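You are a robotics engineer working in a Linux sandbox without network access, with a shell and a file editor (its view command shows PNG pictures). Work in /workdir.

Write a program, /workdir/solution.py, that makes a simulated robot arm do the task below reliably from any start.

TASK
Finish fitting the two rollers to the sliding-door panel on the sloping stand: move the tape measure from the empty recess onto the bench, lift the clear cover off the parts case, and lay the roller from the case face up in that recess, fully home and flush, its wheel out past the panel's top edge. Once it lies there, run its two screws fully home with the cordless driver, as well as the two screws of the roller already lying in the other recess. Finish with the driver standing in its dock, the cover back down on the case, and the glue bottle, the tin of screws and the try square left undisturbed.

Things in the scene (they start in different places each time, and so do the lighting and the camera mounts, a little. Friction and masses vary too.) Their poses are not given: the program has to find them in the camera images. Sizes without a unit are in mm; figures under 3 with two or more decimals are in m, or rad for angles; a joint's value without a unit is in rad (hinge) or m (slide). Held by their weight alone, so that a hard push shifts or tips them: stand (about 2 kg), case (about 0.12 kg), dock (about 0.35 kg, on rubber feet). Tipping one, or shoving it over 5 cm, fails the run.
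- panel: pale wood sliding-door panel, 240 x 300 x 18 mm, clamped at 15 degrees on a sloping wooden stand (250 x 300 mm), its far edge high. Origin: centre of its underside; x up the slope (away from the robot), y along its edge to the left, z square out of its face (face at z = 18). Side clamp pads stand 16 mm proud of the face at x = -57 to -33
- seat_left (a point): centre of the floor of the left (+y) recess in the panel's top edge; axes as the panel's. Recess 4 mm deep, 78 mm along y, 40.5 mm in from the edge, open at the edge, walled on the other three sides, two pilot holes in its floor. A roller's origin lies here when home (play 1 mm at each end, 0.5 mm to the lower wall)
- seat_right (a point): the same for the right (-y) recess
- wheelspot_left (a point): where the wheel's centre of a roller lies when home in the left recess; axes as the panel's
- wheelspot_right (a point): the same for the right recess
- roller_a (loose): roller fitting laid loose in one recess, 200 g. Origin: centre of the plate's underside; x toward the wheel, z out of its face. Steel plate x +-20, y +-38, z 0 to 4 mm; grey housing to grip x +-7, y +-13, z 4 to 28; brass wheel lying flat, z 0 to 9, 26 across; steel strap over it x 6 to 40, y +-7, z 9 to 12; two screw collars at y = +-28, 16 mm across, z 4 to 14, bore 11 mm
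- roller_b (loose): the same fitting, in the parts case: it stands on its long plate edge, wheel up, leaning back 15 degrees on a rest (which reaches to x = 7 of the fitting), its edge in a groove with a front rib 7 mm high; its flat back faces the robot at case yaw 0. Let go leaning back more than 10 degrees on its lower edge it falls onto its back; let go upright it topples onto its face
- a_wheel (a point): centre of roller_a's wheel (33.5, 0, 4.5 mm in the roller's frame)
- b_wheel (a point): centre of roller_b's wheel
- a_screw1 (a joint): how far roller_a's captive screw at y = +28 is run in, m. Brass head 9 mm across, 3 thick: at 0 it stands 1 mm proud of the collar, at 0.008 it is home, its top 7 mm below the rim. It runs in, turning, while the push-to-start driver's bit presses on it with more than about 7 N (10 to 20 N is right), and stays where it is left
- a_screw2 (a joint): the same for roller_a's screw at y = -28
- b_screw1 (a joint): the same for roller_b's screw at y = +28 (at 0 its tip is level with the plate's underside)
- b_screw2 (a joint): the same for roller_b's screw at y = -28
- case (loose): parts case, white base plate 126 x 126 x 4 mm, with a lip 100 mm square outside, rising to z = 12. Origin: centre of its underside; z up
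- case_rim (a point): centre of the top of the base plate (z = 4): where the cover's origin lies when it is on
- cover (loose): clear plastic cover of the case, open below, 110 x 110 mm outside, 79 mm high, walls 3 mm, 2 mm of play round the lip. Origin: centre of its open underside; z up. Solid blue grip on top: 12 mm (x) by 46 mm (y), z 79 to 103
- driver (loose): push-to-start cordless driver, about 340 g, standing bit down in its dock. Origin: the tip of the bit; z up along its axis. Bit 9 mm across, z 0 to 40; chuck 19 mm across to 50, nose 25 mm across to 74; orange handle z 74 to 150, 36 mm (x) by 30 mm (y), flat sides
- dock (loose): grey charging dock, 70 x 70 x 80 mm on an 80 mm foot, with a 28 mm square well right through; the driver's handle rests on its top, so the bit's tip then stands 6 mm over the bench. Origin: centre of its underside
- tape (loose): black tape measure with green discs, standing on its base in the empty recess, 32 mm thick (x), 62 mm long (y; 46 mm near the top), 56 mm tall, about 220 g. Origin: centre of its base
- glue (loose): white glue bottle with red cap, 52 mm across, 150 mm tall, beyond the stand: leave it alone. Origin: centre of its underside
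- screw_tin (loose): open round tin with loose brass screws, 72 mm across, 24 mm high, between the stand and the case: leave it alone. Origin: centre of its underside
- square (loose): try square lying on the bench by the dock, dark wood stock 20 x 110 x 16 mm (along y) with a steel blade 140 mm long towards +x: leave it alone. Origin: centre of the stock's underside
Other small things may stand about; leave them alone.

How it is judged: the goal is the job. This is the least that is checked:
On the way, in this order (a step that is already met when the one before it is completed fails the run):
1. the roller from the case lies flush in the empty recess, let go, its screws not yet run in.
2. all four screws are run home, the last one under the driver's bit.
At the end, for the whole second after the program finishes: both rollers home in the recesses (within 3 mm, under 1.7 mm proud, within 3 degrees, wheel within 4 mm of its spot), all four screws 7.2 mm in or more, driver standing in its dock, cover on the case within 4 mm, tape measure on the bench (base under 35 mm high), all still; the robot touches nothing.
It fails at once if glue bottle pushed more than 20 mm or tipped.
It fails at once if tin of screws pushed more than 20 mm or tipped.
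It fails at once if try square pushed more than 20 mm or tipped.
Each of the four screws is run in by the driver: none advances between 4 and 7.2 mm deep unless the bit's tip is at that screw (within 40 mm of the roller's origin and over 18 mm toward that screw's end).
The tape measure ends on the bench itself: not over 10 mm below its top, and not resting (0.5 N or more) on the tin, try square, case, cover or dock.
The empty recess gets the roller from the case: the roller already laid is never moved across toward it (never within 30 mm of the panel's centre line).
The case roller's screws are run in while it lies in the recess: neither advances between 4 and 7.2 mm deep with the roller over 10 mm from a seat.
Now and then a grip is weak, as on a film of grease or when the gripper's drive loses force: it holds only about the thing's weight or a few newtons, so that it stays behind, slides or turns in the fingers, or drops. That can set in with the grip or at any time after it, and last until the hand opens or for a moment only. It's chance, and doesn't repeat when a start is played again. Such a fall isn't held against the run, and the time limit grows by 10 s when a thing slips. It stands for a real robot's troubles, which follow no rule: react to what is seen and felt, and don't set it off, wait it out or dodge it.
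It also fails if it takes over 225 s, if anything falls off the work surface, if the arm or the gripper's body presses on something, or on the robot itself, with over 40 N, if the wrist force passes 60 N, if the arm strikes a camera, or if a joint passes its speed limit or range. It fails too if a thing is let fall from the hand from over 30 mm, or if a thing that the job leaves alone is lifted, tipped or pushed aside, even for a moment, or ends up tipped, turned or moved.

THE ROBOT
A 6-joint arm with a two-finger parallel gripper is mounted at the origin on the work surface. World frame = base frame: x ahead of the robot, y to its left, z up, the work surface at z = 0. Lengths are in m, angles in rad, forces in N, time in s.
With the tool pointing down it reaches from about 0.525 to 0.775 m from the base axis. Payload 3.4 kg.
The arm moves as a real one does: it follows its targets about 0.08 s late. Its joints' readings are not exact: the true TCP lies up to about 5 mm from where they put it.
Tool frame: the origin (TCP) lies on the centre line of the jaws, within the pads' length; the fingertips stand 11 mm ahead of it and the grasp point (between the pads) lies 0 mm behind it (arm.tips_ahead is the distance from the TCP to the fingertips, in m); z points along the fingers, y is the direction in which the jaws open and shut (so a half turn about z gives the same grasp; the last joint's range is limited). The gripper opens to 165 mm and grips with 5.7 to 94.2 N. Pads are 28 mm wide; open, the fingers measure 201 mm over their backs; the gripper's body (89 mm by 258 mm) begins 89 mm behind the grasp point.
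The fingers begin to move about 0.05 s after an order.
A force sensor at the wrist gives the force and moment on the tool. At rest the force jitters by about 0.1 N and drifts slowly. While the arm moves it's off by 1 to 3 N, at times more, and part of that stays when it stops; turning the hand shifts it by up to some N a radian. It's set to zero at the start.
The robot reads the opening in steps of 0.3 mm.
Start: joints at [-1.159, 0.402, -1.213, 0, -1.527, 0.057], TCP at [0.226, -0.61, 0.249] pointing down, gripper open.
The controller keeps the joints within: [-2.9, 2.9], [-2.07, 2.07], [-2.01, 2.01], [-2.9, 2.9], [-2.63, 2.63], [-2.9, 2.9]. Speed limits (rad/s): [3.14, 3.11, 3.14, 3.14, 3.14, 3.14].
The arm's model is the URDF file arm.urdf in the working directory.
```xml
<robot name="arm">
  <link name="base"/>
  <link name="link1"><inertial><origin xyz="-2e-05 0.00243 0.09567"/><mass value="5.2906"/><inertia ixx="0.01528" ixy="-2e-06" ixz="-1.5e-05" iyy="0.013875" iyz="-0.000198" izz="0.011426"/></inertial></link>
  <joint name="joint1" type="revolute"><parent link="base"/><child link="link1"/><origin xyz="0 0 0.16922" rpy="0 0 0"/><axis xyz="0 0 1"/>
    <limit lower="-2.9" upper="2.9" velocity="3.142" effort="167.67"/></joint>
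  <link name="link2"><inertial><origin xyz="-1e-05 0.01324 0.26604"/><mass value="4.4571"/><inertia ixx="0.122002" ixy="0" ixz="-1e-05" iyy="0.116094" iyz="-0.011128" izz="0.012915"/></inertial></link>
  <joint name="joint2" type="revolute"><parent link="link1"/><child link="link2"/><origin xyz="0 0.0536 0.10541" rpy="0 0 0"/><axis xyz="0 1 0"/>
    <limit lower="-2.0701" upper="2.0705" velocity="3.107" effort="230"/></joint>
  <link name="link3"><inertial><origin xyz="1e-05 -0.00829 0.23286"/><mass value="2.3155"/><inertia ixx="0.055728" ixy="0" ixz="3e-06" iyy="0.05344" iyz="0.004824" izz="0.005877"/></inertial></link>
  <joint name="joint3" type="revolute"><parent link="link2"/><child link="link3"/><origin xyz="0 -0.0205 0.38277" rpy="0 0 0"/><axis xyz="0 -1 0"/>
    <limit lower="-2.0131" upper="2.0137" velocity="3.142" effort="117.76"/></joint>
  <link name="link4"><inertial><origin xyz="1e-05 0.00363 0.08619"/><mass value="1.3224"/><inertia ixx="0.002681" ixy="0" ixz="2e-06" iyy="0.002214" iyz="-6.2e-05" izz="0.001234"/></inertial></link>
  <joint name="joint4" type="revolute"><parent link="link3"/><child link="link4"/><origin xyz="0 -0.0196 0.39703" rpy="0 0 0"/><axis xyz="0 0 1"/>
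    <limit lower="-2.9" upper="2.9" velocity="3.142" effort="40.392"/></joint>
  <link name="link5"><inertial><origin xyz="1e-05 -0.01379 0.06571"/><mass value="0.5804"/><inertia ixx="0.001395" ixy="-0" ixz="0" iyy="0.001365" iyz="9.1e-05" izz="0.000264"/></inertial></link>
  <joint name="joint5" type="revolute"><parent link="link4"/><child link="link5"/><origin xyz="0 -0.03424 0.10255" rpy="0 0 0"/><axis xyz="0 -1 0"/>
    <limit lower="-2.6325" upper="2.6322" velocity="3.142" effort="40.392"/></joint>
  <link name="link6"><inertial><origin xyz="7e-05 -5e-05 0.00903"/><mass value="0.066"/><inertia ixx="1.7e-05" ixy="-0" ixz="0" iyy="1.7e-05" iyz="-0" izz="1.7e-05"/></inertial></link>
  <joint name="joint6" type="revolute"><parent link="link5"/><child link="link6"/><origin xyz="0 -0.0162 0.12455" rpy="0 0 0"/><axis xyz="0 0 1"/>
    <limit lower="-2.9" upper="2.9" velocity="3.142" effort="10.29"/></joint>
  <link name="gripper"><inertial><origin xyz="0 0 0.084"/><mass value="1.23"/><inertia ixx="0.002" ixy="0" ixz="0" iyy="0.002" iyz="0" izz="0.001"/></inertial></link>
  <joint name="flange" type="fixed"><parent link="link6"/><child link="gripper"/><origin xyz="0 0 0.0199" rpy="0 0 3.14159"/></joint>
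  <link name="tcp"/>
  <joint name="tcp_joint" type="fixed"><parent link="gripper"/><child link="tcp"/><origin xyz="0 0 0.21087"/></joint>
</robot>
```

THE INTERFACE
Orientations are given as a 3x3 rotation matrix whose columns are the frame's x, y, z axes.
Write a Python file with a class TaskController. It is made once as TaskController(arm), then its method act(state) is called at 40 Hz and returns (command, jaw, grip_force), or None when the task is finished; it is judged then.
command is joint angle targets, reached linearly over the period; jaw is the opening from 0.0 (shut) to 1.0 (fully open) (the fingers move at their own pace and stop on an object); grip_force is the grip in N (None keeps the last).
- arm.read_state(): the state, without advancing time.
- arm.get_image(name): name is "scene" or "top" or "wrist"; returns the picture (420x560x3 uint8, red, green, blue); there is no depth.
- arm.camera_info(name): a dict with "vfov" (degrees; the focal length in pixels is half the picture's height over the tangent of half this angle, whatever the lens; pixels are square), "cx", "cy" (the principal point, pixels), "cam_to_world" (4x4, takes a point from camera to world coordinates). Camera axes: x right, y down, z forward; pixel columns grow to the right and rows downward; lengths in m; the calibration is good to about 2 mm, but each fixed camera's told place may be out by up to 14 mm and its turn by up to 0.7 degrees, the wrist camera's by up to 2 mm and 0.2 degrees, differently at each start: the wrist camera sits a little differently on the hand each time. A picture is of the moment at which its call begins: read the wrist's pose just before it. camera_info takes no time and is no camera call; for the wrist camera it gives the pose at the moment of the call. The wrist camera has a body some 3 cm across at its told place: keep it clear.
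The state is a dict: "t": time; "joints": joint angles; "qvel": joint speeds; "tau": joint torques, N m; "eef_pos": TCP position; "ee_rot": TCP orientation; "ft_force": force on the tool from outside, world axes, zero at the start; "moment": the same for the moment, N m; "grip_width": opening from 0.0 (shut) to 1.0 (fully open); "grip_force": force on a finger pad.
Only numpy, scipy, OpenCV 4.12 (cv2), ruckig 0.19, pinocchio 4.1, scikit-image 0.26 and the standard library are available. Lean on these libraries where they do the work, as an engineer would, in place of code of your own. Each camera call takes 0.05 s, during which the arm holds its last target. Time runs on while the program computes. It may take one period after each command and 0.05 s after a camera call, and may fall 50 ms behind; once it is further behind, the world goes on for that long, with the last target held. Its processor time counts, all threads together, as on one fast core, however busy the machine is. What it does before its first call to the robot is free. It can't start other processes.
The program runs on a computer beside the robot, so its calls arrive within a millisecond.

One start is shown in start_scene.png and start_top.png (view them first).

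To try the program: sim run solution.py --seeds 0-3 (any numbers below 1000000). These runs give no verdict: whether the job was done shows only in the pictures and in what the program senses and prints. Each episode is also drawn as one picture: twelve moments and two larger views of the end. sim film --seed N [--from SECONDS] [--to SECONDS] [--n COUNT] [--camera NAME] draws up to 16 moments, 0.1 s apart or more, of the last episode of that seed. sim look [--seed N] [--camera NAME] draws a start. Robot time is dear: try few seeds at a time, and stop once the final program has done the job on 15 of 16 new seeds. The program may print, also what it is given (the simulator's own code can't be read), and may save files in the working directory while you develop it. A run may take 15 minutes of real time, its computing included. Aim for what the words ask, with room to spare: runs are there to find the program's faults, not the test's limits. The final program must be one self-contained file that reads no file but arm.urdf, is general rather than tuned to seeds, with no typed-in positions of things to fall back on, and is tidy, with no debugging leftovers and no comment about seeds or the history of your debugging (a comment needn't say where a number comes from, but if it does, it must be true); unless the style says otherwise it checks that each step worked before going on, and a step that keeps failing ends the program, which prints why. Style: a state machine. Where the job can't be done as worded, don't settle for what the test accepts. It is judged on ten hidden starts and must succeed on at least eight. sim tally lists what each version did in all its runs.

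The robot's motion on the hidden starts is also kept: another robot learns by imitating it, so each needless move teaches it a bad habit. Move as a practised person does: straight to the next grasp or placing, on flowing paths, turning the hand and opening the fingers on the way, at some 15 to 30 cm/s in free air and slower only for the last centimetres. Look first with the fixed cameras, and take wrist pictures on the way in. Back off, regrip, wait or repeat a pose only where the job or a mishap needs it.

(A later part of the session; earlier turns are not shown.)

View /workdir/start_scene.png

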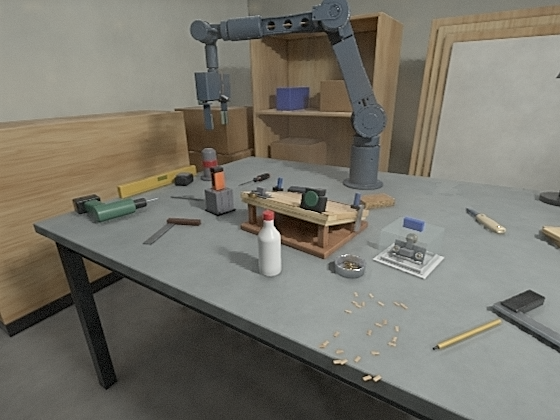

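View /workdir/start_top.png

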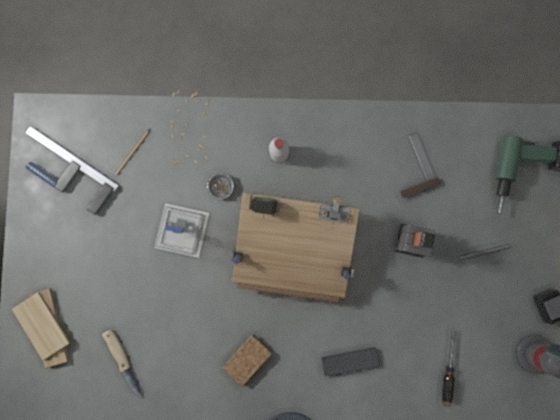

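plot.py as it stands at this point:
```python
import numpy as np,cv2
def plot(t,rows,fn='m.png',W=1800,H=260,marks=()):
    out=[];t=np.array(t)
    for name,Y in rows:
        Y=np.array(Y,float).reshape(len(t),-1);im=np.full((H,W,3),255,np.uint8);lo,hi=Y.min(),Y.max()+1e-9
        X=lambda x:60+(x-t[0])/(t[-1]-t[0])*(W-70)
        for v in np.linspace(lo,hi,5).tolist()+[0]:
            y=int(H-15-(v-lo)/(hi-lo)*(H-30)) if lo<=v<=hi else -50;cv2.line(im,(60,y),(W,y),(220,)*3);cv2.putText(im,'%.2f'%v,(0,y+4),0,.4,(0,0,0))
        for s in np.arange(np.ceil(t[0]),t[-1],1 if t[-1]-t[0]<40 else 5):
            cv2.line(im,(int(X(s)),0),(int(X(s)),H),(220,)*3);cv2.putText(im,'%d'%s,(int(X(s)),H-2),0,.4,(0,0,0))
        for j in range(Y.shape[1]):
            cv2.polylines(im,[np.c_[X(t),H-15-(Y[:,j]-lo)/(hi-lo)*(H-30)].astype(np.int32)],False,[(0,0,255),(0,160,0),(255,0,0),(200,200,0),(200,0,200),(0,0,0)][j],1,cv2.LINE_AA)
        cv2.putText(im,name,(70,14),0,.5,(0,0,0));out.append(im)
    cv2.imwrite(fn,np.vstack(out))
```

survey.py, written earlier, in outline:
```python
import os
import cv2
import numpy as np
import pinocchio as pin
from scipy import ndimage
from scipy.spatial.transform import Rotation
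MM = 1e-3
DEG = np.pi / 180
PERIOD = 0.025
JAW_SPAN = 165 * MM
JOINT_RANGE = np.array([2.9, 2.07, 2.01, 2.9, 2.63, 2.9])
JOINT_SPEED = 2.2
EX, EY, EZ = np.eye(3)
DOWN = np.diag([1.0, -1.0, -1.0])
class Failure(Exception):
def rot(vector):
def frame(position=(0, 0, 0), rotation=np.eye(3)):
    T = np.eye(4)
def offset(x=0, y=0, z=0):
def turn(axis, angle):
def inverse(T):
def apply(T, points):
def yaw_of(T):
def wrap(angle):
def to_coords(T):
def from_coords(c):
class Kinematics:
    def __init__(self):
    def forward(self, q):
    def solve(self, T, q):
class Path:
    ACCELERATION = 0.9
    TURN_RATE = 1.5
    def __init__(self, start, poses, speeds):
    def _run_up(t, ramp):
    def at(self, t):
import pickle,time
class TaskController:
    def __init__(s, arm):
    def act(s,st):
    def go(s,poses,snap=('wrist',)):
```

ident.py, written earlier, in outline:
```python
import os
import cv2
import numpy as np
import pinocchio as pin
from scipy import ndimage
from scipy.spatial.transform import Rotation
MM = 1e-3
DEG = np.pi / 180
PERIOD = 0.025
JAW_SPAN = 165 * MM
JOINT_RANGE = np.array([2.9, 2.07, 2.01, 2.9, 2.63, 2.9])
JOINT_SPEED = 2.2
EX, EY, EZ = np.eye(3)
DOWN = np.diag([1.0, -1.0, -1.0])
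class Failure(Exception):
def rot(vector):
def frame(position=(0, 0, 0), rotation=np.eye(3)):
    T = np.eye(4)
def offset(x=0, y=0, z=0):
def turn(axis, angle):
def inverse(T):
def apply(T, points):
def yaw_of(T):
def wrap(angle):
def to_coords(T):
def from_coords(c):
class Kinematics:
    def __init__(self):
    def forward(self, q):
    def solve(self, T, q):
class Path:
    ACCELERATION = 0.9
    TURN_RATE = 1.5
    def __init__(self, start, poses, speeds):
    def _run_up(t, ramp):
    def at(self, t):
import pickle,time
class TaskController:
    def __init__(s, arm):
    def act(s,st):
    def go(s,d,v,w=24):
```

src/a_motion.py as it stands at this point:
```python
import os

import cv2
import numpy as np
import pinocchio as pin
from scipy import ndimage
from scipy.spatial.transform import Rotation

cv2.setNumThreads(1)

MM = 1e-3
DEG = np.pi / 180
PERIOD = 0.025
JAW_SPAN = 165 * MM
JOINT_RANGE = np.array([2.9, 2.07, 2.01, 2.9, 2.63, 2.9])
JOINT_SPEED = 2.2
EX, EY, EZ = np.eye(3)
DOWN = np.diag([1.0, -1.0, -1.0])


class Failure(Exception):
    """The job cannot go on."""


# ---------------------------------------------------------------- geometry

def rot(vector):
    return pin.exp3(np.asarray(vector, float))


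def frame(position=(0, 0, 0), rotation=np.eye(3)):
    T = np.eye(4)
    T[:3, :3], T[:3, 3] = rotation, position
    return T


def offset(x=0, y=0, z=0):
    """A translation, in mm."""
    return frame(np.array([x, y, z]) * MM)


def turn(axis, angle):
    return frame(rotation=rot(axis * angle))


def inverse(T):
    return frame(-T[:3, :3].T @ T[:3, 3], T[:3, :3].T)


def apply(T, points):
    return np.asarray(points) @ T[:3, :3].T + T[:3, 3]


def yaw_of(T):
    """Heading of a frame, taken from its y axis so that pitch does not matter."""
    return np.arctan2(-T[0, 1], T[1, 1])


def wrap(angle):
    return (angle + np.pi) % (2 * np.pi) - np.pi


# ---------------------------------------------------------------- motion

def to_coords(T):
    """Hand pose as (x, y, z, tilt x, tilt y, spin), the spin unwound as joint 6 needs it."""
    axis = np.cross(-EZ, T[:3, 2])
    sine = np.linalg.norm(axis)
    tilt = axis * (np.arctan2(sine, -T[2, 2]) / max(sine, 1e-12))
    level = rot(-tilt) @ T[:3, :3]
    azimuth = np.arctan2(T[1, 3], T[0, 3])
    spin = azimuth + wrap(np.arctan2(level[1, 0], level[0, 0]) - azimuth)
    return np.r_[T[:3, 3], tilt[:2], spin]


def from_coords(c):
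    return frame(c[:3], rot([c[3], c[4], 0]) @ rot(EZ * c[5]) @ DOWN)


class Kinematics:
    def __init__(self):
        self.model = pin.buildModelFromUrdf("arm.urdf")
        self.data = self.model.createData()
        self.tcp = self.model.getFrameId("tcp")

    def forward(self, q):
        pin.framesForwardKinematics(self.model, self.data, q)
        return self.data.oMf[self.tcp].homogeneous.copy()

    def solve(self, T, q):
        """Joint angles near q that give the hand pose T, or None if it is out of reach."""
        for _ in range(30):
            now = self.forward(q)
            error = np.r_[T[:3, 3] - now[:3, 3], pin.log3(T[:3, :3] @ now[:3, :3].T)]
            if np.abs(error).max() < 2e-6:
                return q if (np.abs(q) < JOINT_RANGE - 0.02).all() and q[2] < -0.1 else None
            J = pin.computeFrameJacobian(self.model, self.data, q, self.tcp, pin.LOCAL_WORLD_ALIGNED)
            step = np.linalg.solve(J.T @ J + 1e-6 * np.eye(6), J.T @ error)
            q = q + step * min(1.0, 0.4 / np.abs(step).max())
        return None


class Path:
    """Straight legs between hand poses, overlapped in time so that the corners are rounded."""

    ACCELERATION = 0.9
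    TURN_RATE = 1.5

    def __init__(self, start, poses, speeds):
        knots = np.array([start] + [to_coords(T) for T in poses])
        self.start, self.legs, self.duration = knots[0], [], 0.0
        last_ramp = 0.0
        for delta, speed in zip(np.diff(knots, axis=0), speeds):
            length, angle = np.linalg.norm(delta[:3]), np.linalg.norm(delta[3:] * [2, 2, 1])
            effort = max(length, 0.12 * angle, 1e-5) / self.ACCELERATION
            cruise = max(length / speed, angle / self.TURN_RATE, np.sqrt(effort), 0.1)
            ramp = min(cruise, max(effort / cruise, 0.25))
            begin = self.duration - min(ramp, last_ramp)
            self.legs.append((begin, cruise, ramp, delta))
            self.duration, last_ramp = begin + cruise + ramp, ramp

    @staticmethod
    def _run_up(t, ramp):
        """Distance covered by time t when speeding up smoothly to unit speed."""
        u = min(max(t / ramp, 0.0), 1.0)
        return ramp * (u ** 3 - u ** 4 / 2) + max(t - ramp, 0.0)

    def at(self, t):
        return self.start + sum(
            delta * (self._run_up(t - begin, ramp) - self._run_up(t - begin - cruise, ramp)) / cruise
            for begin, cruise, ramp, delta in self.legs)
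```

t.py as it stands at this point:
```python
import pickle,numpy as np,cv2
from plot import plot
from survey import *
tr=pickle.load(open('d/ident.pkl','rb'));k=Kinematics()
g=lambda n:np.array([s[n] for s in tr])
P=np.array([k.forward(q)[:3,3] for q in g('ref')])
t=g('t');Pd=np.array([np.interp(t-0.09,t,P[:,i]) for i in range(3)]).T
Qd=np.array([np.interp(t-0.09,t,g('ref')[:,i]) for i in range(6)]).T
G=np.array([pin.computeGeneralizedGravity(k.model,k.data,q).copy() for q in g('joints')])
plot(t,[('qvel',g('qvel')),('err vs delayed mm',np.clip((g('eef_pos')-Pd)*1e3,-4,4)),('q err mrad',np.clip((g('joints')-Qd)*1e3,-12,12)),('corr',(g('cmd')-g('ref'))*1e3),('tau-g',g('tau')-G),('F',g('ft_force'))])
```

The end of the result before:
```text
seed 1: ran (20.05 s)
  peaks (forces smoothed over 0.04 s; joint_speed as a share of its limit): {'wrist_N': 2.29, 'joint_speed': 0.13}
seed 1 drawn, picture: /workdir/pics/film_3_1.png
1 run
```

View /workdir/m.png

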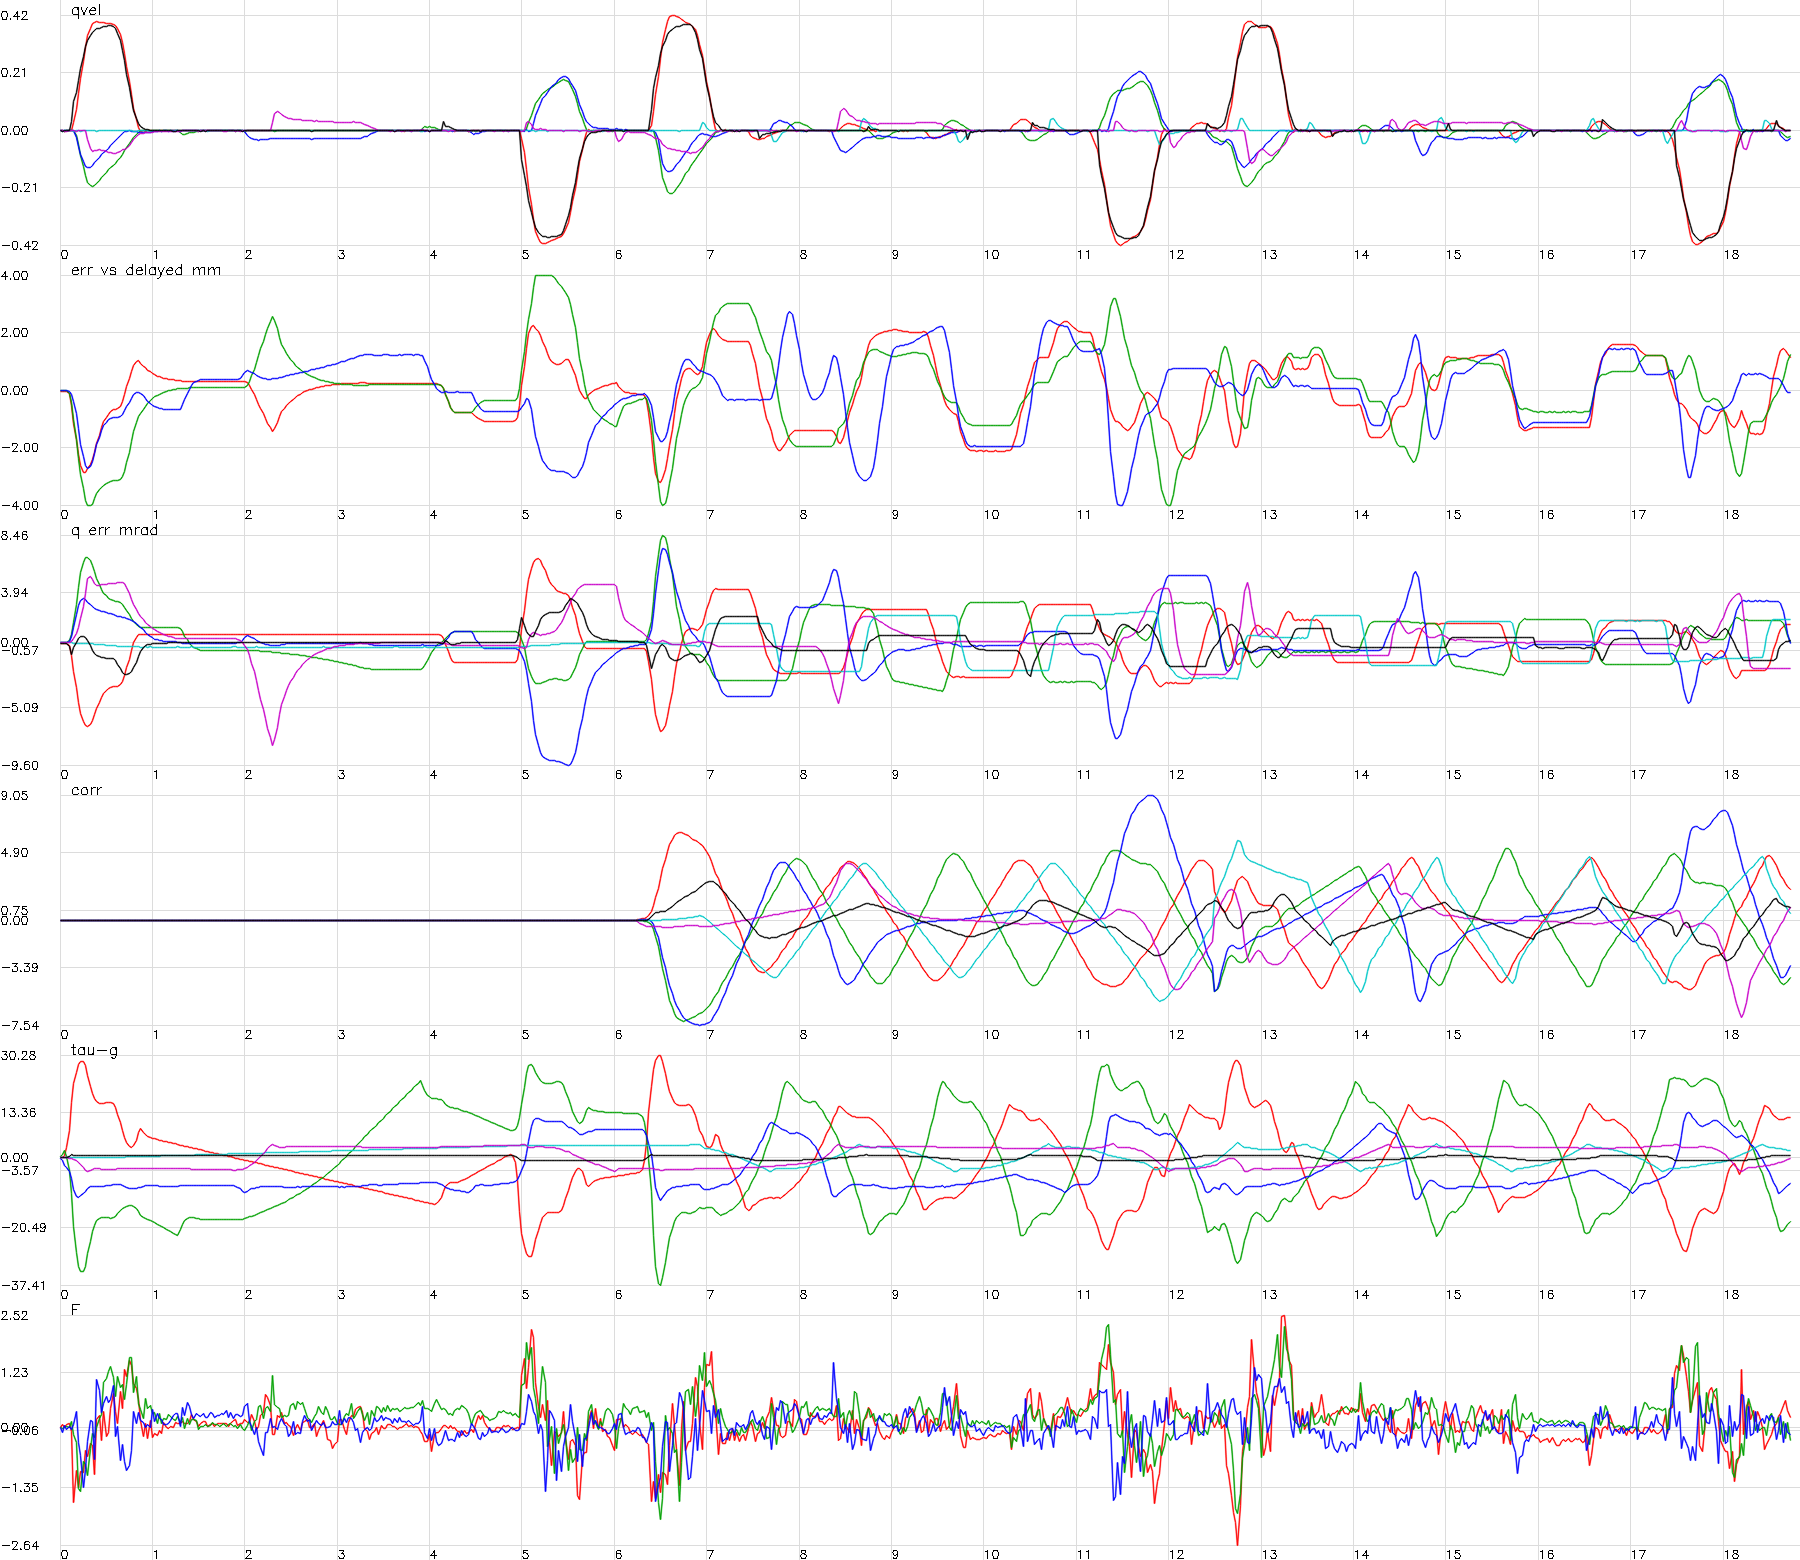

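```bash
cd /workdir; cat > t.py <<'E'
import pickle,numpy as np,cv2
from plot import plot
from survey import *
from scipy.optimize import least_squares
from scipy.signal import lfilter
from scipy.interpolate import CubicHermiteSpline
k=Kinematics()
np.set_printoptions(suppress=True,precision=4,linewidth=170)
for tr in (pickle.load(open('d/survey.pkl','rb'))[1][:-1],pickle.load(open('d/ident.pkl','rb'))):
    g=lambda n:np.array([s[n] for s in tr])
    t=g('t');G=np.array([pin.computeGeneralizedGravity(k.model,k.data,q).copy() for q in g('joints')])
    print(np.diag(pin.crba(k.model,k.data,tr[200]['joints'])))
    tt=np.arange(0,t[-1],.001);rows=[]
    for j in range(6):
        c=g('cmd')[:,j];T=np.c_[t+1e-6,t+.025].ravel();C=np.c_[np.r_[c[0],c[:-1]],c].ravel()
        q=CubicHermiteSpline(t,g('joints')[:,j],g('qvel')[:,j])(tt);y=(g('tau')-G)[:,j];v=g('qvel')[:,j]
        def f(p,full=False):
            u=np.interp(tt-p[0],T,C);a=np.exp(-.001/max(p[1],1e-4));u=lfilter([1-a],[1,-a],u-u[0])+u[0]
            e=u-q;I=np.zeros(len(e)//5+1);s=0
            for i,x in enumerate(e[::5].tolist()):
                s=min(max(s+x*.005,-p[2]),p[2]);I[i]=s
            S=lambda x:np.interp(t,tt,x)
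            A=np.c_[S(e),np.interp(t,np.arange(len(I))*.005,I),S(np.gradient(u)*1000),v,np.ones(len(t))]
            H=lambda x:lfilter([1,-1],[1,-.95],x,axis=0)
            w=np.linalg.lstsq(H(A)[:-2],H(y)[:-2],rcond=None)[0]
            return (w,A@w) if full else H(A@w-y)[:-2]
        r=min((least_squares(f,[.02,.02,l],x_scale=[.01,.01,.001],diff_step=1e-2) for l in(.0007,.002)),key=lambda r:r.cost);w,yy=f(r.x,True)
        print(j,r.x,w,'rms',r.fun.std().round(3),'Imax',(r.x[2]*w[1]).round(2));rows.append((str(j),np.c_[y,yy]))
plot(t,rows)
print(g('joints')[45:70].std(0)*1e3,g('qvel')[45:70].std(0))
E
python3 t.py
```

View /workdir/m.png

```text
[1.2165 1.9313 1.1986 0.0587 0.0713 0.001 ]
0 [0.0048 0.0526 0.0011] [1531.7953 7858.1289  137.0147 -143.275     0.2352] rms 0.937 Imax 8.61
1 [0.026  0.     0.0006] [  658.33   24427.7868   191.9596  -193.787      1.2475] rms 2.358 Imax 13.99
2 [0.0259 0.0158 0.0004] [  245.8787 18309.9901    88.5568   -88.1148    -1.372 ] rms 0.966 Imax 7.64
3 [-0.03   -0.0257  0.0006] [ 118.0047 4282.0998   -4.5901   -5.9104   -0.0466] rms 0.345 Imax 2.66
4 [ 0.016  -0.0055  0.0004] [  59.6229 7712.248     4.9721   -6.647    -0.0419] rms 0.287 Imax 2.98
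5 [-0.0127 -0.0014  0.0004] [  49.2905 1777.3508   -1.0731   -2.5213    0.0004] rms 0.033 Imax 0.66
[1.6469 2.4854 1.0445 0.077  0.0713 0.001 ]
0 [0.0181 0.0444 0.0011] [ 1834.0489 10258.6894   206.9177  -207.3588    -0.8726] rms 1.251 Imax 11.01
1 [-0.067  -0.0091  0.0013] [ 1459.4158 12407.1997   -68.7305  -119.812      0.9952] rms 1.825 Imax 15.54
2 [-0.0595 -0.0662  0.0009] [ 459.7176 7914.8195  -20.6937  -38.7083   -0.7442] rms 0.587 Imax 7.41
3 [-0.1909  0.0514  0.0014] [ 136.1693 1904.2746  -42.5536   -2.1527   -0.0002] rms 0.289 Imax 2.7
4 [-0.0503 -0.0077  0.0012] [ 137.7545 2533.116    -9.0332   -7.9952    0.1001] rms 0.201 Imax 3.07
5 [ 0.001  -0.0028  0.0003] [  95.6095 2436.4684   -1.8531   -4.2055    0.038 ] rms 0.041 Imax 0.61
[0.0028 0.7823 0.0556 0.0029 0.0947 0.0062] [0.0004 0.0045 0.001  0.0005 0.0012 0.0008]
```

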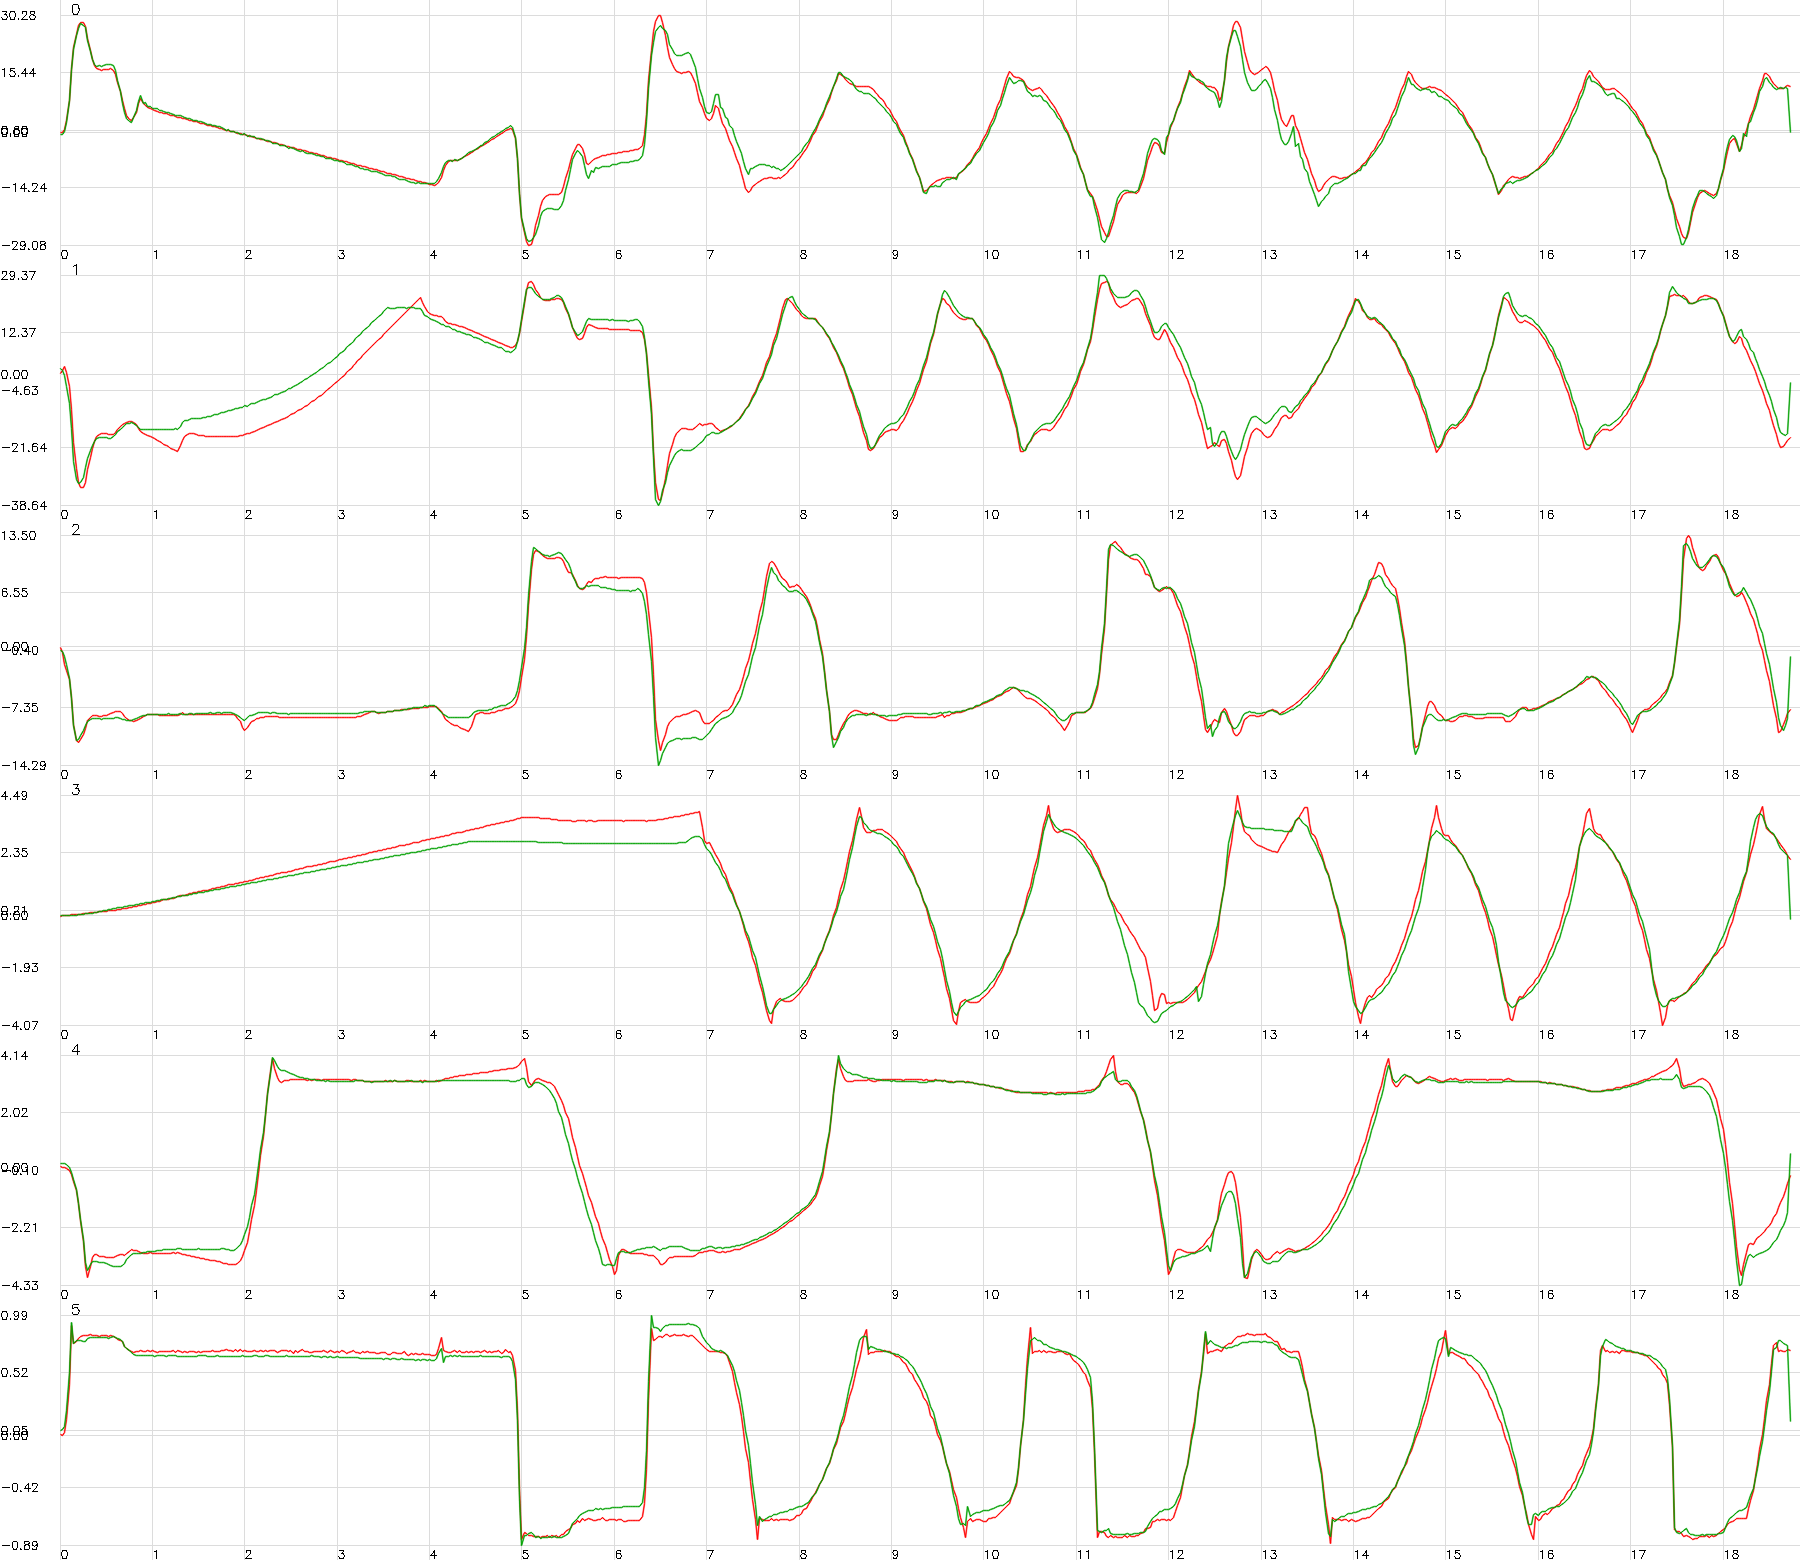

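```bash
cd /workdir; cat > t.py <<'E'
import pickle,numpy as np,cv2
from survey import *
from scipy.optimize import least_squares
from scipy.signal import lfilter
from scipy.interpolate import CubicHermiteSpline
k=Kinematics()
np.set_printoptions(suppress=True,precision=4,linewidth=170)
for tr in (pickle.load(open('d/survey.pkl','rb'))[1][:-1],pickle.load(open('d/ident.pkl','rb'))):
    g=lambda n:np.array([s[n] for s in tr])
    t=g('t');G=np.array([pin.computeGeneralizedGravity(k.model,k.data,q).copy() for q in g('joints')])
    tt=np.arange(0,t[-1],.001);te=np.r_[t[1:],t[-1]+.025]
    for j in range(6):
        c=g('cmd')[:,j];T=np.c_[te-.025+1e-6,te].ravel();C=np.c_[np.r_[c[0],c[:-1]],c].ravel()
        sp=CubicHermiteSpline(t,g('joints')[:,j],g('qvel')[:,j]);q=sp(tt);y=(g('tau')-G)[:,j];v=g('qvel')[:,j]
        res=[]
        def f(p,mode,thr,full=False):
            u=np.interp(tt-p[0],T,C);a=np.exp(-.001/max(p[1],1e-4));u=lfilter([1-a],[1,-a],u-u[0])+u[0]
            e=u-q;ud=np.gradient(u)*1000
            I=np.cumsum(e*(np.abs(ud if mode else np.interp(tt,t,v))<thr))*.001
            S=lambda x:np.interp(t,tt,x)
            A=np.c_[S(e),S(I),S(ud),v,np.ones(len(t))]
            H=lambda x:lfilter([1,-1],[1,-.9],x,axis=0)
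            w=np.linalg.lstsq(H(A)[:-4],H(y)[:-4],rcond=None)[0]
            return w if full else H(A@w-y)[:-4]
        for mode in (0,1):
          for thr in (.02,.03,.04,.05,.07,.1):
            r=least_squares(f,[.02,.02],x_scale=[.01,.01],diff_step=1e-2,args=(mode,thr),bounds=(0,.2));res.append((r.fun.std(),mode,thr,r.x,f(r.x,mode,thr,True)))
        print(j,*min(res,key=lambda r:r[0]))
        m=np.abs(v)>.04;print('    M,Fc,b',np.linalg.lstsq(np.c_[np.gradient(v,t),np.sign(v),v][m],y[m],rcond=None)[0])
E
python3 t.py
```

```text
0 0.7553686201890452 0 0.02 [0.0172 0.0499] [2218.4086 8423.3927  174.2958 -163.5051    0.3363]
    M,Fc,b [ 5.2008 12.6098 10.4633]
1 1.9376688204600345 0 0.03 [0.     0.0001] [ 2426.1789 15893.6228    -2.9613  -148.0643     1.7513]
    M,Fc,b [ 8.5502 17.9813 15.2032]
2 0.9997322682656762 1 0.02 [0.0024 0.0003] [1721.5296 6448.1534  -27.8597  -79.7226   -1.7977]
    M,Fc,b [2.7369 8.3342 8.7442]
3 0.15609171803165398 1 0.02 [0.0004 0.0214] [ 570.9209 2442.1096   -6.96    -16.9942    0.015 ]
    M,Fc,b [0.2668 3.1688 2.0979]
4 0.6219950711277231 0 0.1 [0.    0.041] [ 521.3934 1094.6718   -4.4643   -8.682    -0.019 ]
    M,Fc,b [0.3327 3.2598 1.4231]
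5 0.05303764496055924 0 0.07 [0.0026 0.0458] [ 403.2883 1597.8182   -3.2028   -4.1532   -0.013 ]
    M,Fc,b [0.0234 0.6904 0.3442]
0 0.8957689510953251 0 0.1 [0.0259 0.0068] [2185.2202 8520.6386   63.4166 -130.1069    1.6549]
    M,Fc,b [ 5.6459 12.7562 10.3039]
1 0.6587009133995574 0 0.1 [0.0283 0.0343] [ 3264.4448 12879.5818   234.6201  -244.1382     0.1501]
    M,Fc,b [ 8.6543 17.9979 16.6071]
2 0.8468708575841224 1 0.07 [0.031  0.0173] [1658.8417 5629.0183   49.3823  -79.5622   -2.5098]
    M,Fc,b [2.3976 8.3624 8.8731]
3 0.29623005736135505 0 0.04 [0.     0.0361] [ 524.3787 1777.9842  -20.8607   -8.165     0.0073]
    M,Fc,b [ 0.4551  3.3641 -1.4111]
4 0.09395725703871853 1 0.05 [0.0196 0.043 ] [ 546.9596 2188.4297   10.4285  -13.1007   -0.0771]
    M,Fc,b [0.4172 3.2292 0.683 ]
5 0.06910090491225655 0 0.1 [0.     0.0418] [ 355.4145 1606.65     -4.4764   -4.0041    0.0487]
    M,Fc,b [0.023  0.6937 0.3331]
```

```bash
cd /workdir; cat > src/b_servo.py <<'E'


class Servo:
    """Offsets the joint targets so that the joints' dry friction does not spoil small moves.

    Each joint behaves as a spring with a slow integrator, working against friction. The
    integrator's state is read from the joint torque and replaced by just the friction
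    of the wanted direction. That also leaves the arm springy when it touches something.
    """

    STIFFNESS = np.array([2300, 3260, 1660, 550, 550, 400.0])
    DAMPING = np.array([170, 240, 90, 14, 14, 4.0])
    FRICTION = np.array([12.4, 17.6, 8.2, 3.15, 3.15, 0.68])
    SLOW, CREEP = 0.06, 0.004

    def __init__(self, kinematics, q):
        self.kinematics = kinematics
        self.wanted, self.sent = [q] * 3, [q] * 3
        self.wanted_lagged, self.sent_lagged = q.copy(), q.copy()
        self.integral, self.direction = np.zeros(6), np.zeros(6)
        self.gain = 1.0

    @staticmethod
    def _lag(value, history):
        return value + 0.5 * ((history[-3] + history[-2]) / 2 - value)

    def command(self, target, state, periods, load):
        """Joint command for a target; load is the force expected on the hand from outside."""
        q, speed = state["joints"], state["qvel"]
        for held in range(min(periods, 12)):
            if held:
                self.wanted, self.sent = self.wanted[1:] + self.wanted[-1:], self.sent[1:] + self.sent[-1:]
            self.wanted_lagged = self._lag(self.wanted_lagged, self.wanted)
            self.sent_lagged = self._lag(self.sent_lagged, self.sent)
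        sent_speed = (self.sent[-2] - self.sent_lagged) / 0.036
        torque = state["tau"] - self.kinematics.holding_torque(q, load) - self.DAMPING * (0.7 * sent_speed - speed)
        integral = torque / self.STIFFNESS - (self.sent_lagged - q)
        target_speed = (target - self.wanted[-1]) / PERIOD
        slow = np.maximum(np.abs(speed), np.abs(target_speed)) < self.SLOW
        self.integral += np.where(slow, 0.5, 0.08) * (np.clip(integral, -0.012, 0.012) - self.integral)
        error = self.wanted_lagged - q
        self.direction = np.where(np.abs(target_speed) > self.CREEP, np.sign(target_speed),
                                  0.5 * self.direction + 0.5 * np.clip(error / 0.0006, -1, 1))
        command = (target + self.direction * self.FRICTION / self.STIFFNESS - self.integral
                   + self.gain * np.clip(error, -0.002, 0.002))
        self.wanted, self.sent = self.wanted[1:] + [target], self.sent[1:] + [command]
        return command
E
python3 - <<'E'
s=open('src/a_motion.py').read()
s=s.replace('''    def solve(self, T, q):''','''    def holding_torque(self, q, load):
        J = pin.computeFrameJacobian(self.model, self.data, q, self.tcp, pin.LOCAL_WORLD_ALIGNED)
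        return pin.computeGeneralizedGravity(self.model, self.data, q) - J[:3].T @ load

    def solve(self, T, q):''')
open('src/a_motion.py','w').write(s)
E
cat > ident_tail.py <<'E'
import pickle,time
class TaskController:
    def __init__(s, arm):
        s.arm=arm; s.k=Kinematics(); s.g=s.run(); s.tr=[]; s.sv=None; s.t=0
    def act(s,st):
        s.st=st; s.tr.append(st)
        if s.sv is None: s.sv=Servo(s.k,st['joints'])
        try: next(s.g)
        except StopIteration:
            pickle.dump(s.tr[:-1],open('d/ident2.pkl','wb')); return None
        st['ref']=s.q; st['cmd']=s.sv.command(s.q,st,max(1,round((st['t']-s.t)/PERIOD)),np.zeros(3)); s.t=st['t']; st['lag']=s.sv.wanted_lagged; st['I']=s.sv.integral.copy()
        return st['cmd'],1,30
    def go(s,d,v,w=16):
        p=Path(s.c,[from_coords(s.c)@offset(*d) if len(d)==3 else d],[v]); t=0
        while t<p.duration:
            t+=PERIOD; s.c=p.at(t); s.q=s.k.solve(from_coords(s.c),s.q); yield
        for i in range(w): yield
    def run(s):
        s.q=s.st['joints']; s.c=to_coords(s.k.forward(s.q))
        yield from s.go(turn(EZ,-.9)@offset(620,0,260)@turn(EZ,.1)@turn(EY,-15*DEG)@frame(rotation=DOWN),.25)
        for s.sv.gain,y in ((0.5,1),(1,-1),(1.6,1)):
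            yield from s.go((1,-1,0),.015)
            yield from s.go((0,0,14),.01)
            yield from s.go((0,0,-14),.1,0)
            yield from s.go((0,56*y,0),.15,30)
E
cat src/a_motion.py src/b_servo.py ident_tail.py > ident.py; sim run ident.py --seeds 2;cat > pi.py <<'E'
import pickle,numpy as np,cv2
from plot import plot
from ident import *
tr=pickle.load(open('d/ident2.pkl','rb'));k=Kinematics()
g=lambda n:np.array([s[n] for s in tr])
t=g('t');E=np.array([(inverse(k.forward(s['lag'])@offset(z=115))@k.forward(s['joints'])@offset(z=115))[:3,3] for s in tr])
G=np.array([pin.computeGeneralizedGravity(k.model,k.data,q).copy() for q in g('joints')])
plot(t,[('qvel',g('qvel').clip(-.1,.1)),('tip err mm',np.clip(E*1e3,-2,2)),('q err mrad',np.clip((g('joints')-g('lag'))*1e3,-4,4)),('corr',(g('cmd')-g('ref'))*1e3),('tau-g',((g('tau')-G)/Servo.FRICTION).clip(-2,2)),('I',g('I')*1e3)])
E
python3 pi.py
```

View /workdir/m.png

```text
seed 2: ran (15.92 s)
  peaks (forces smoothed over 0.04 s; joint_speed as a share of its limit): {'wrist_N': 2.9, 'joint_speed': 0.17}
seed 2 drawn, picture: /workdir/pics/film_4_2.png
1 run
```

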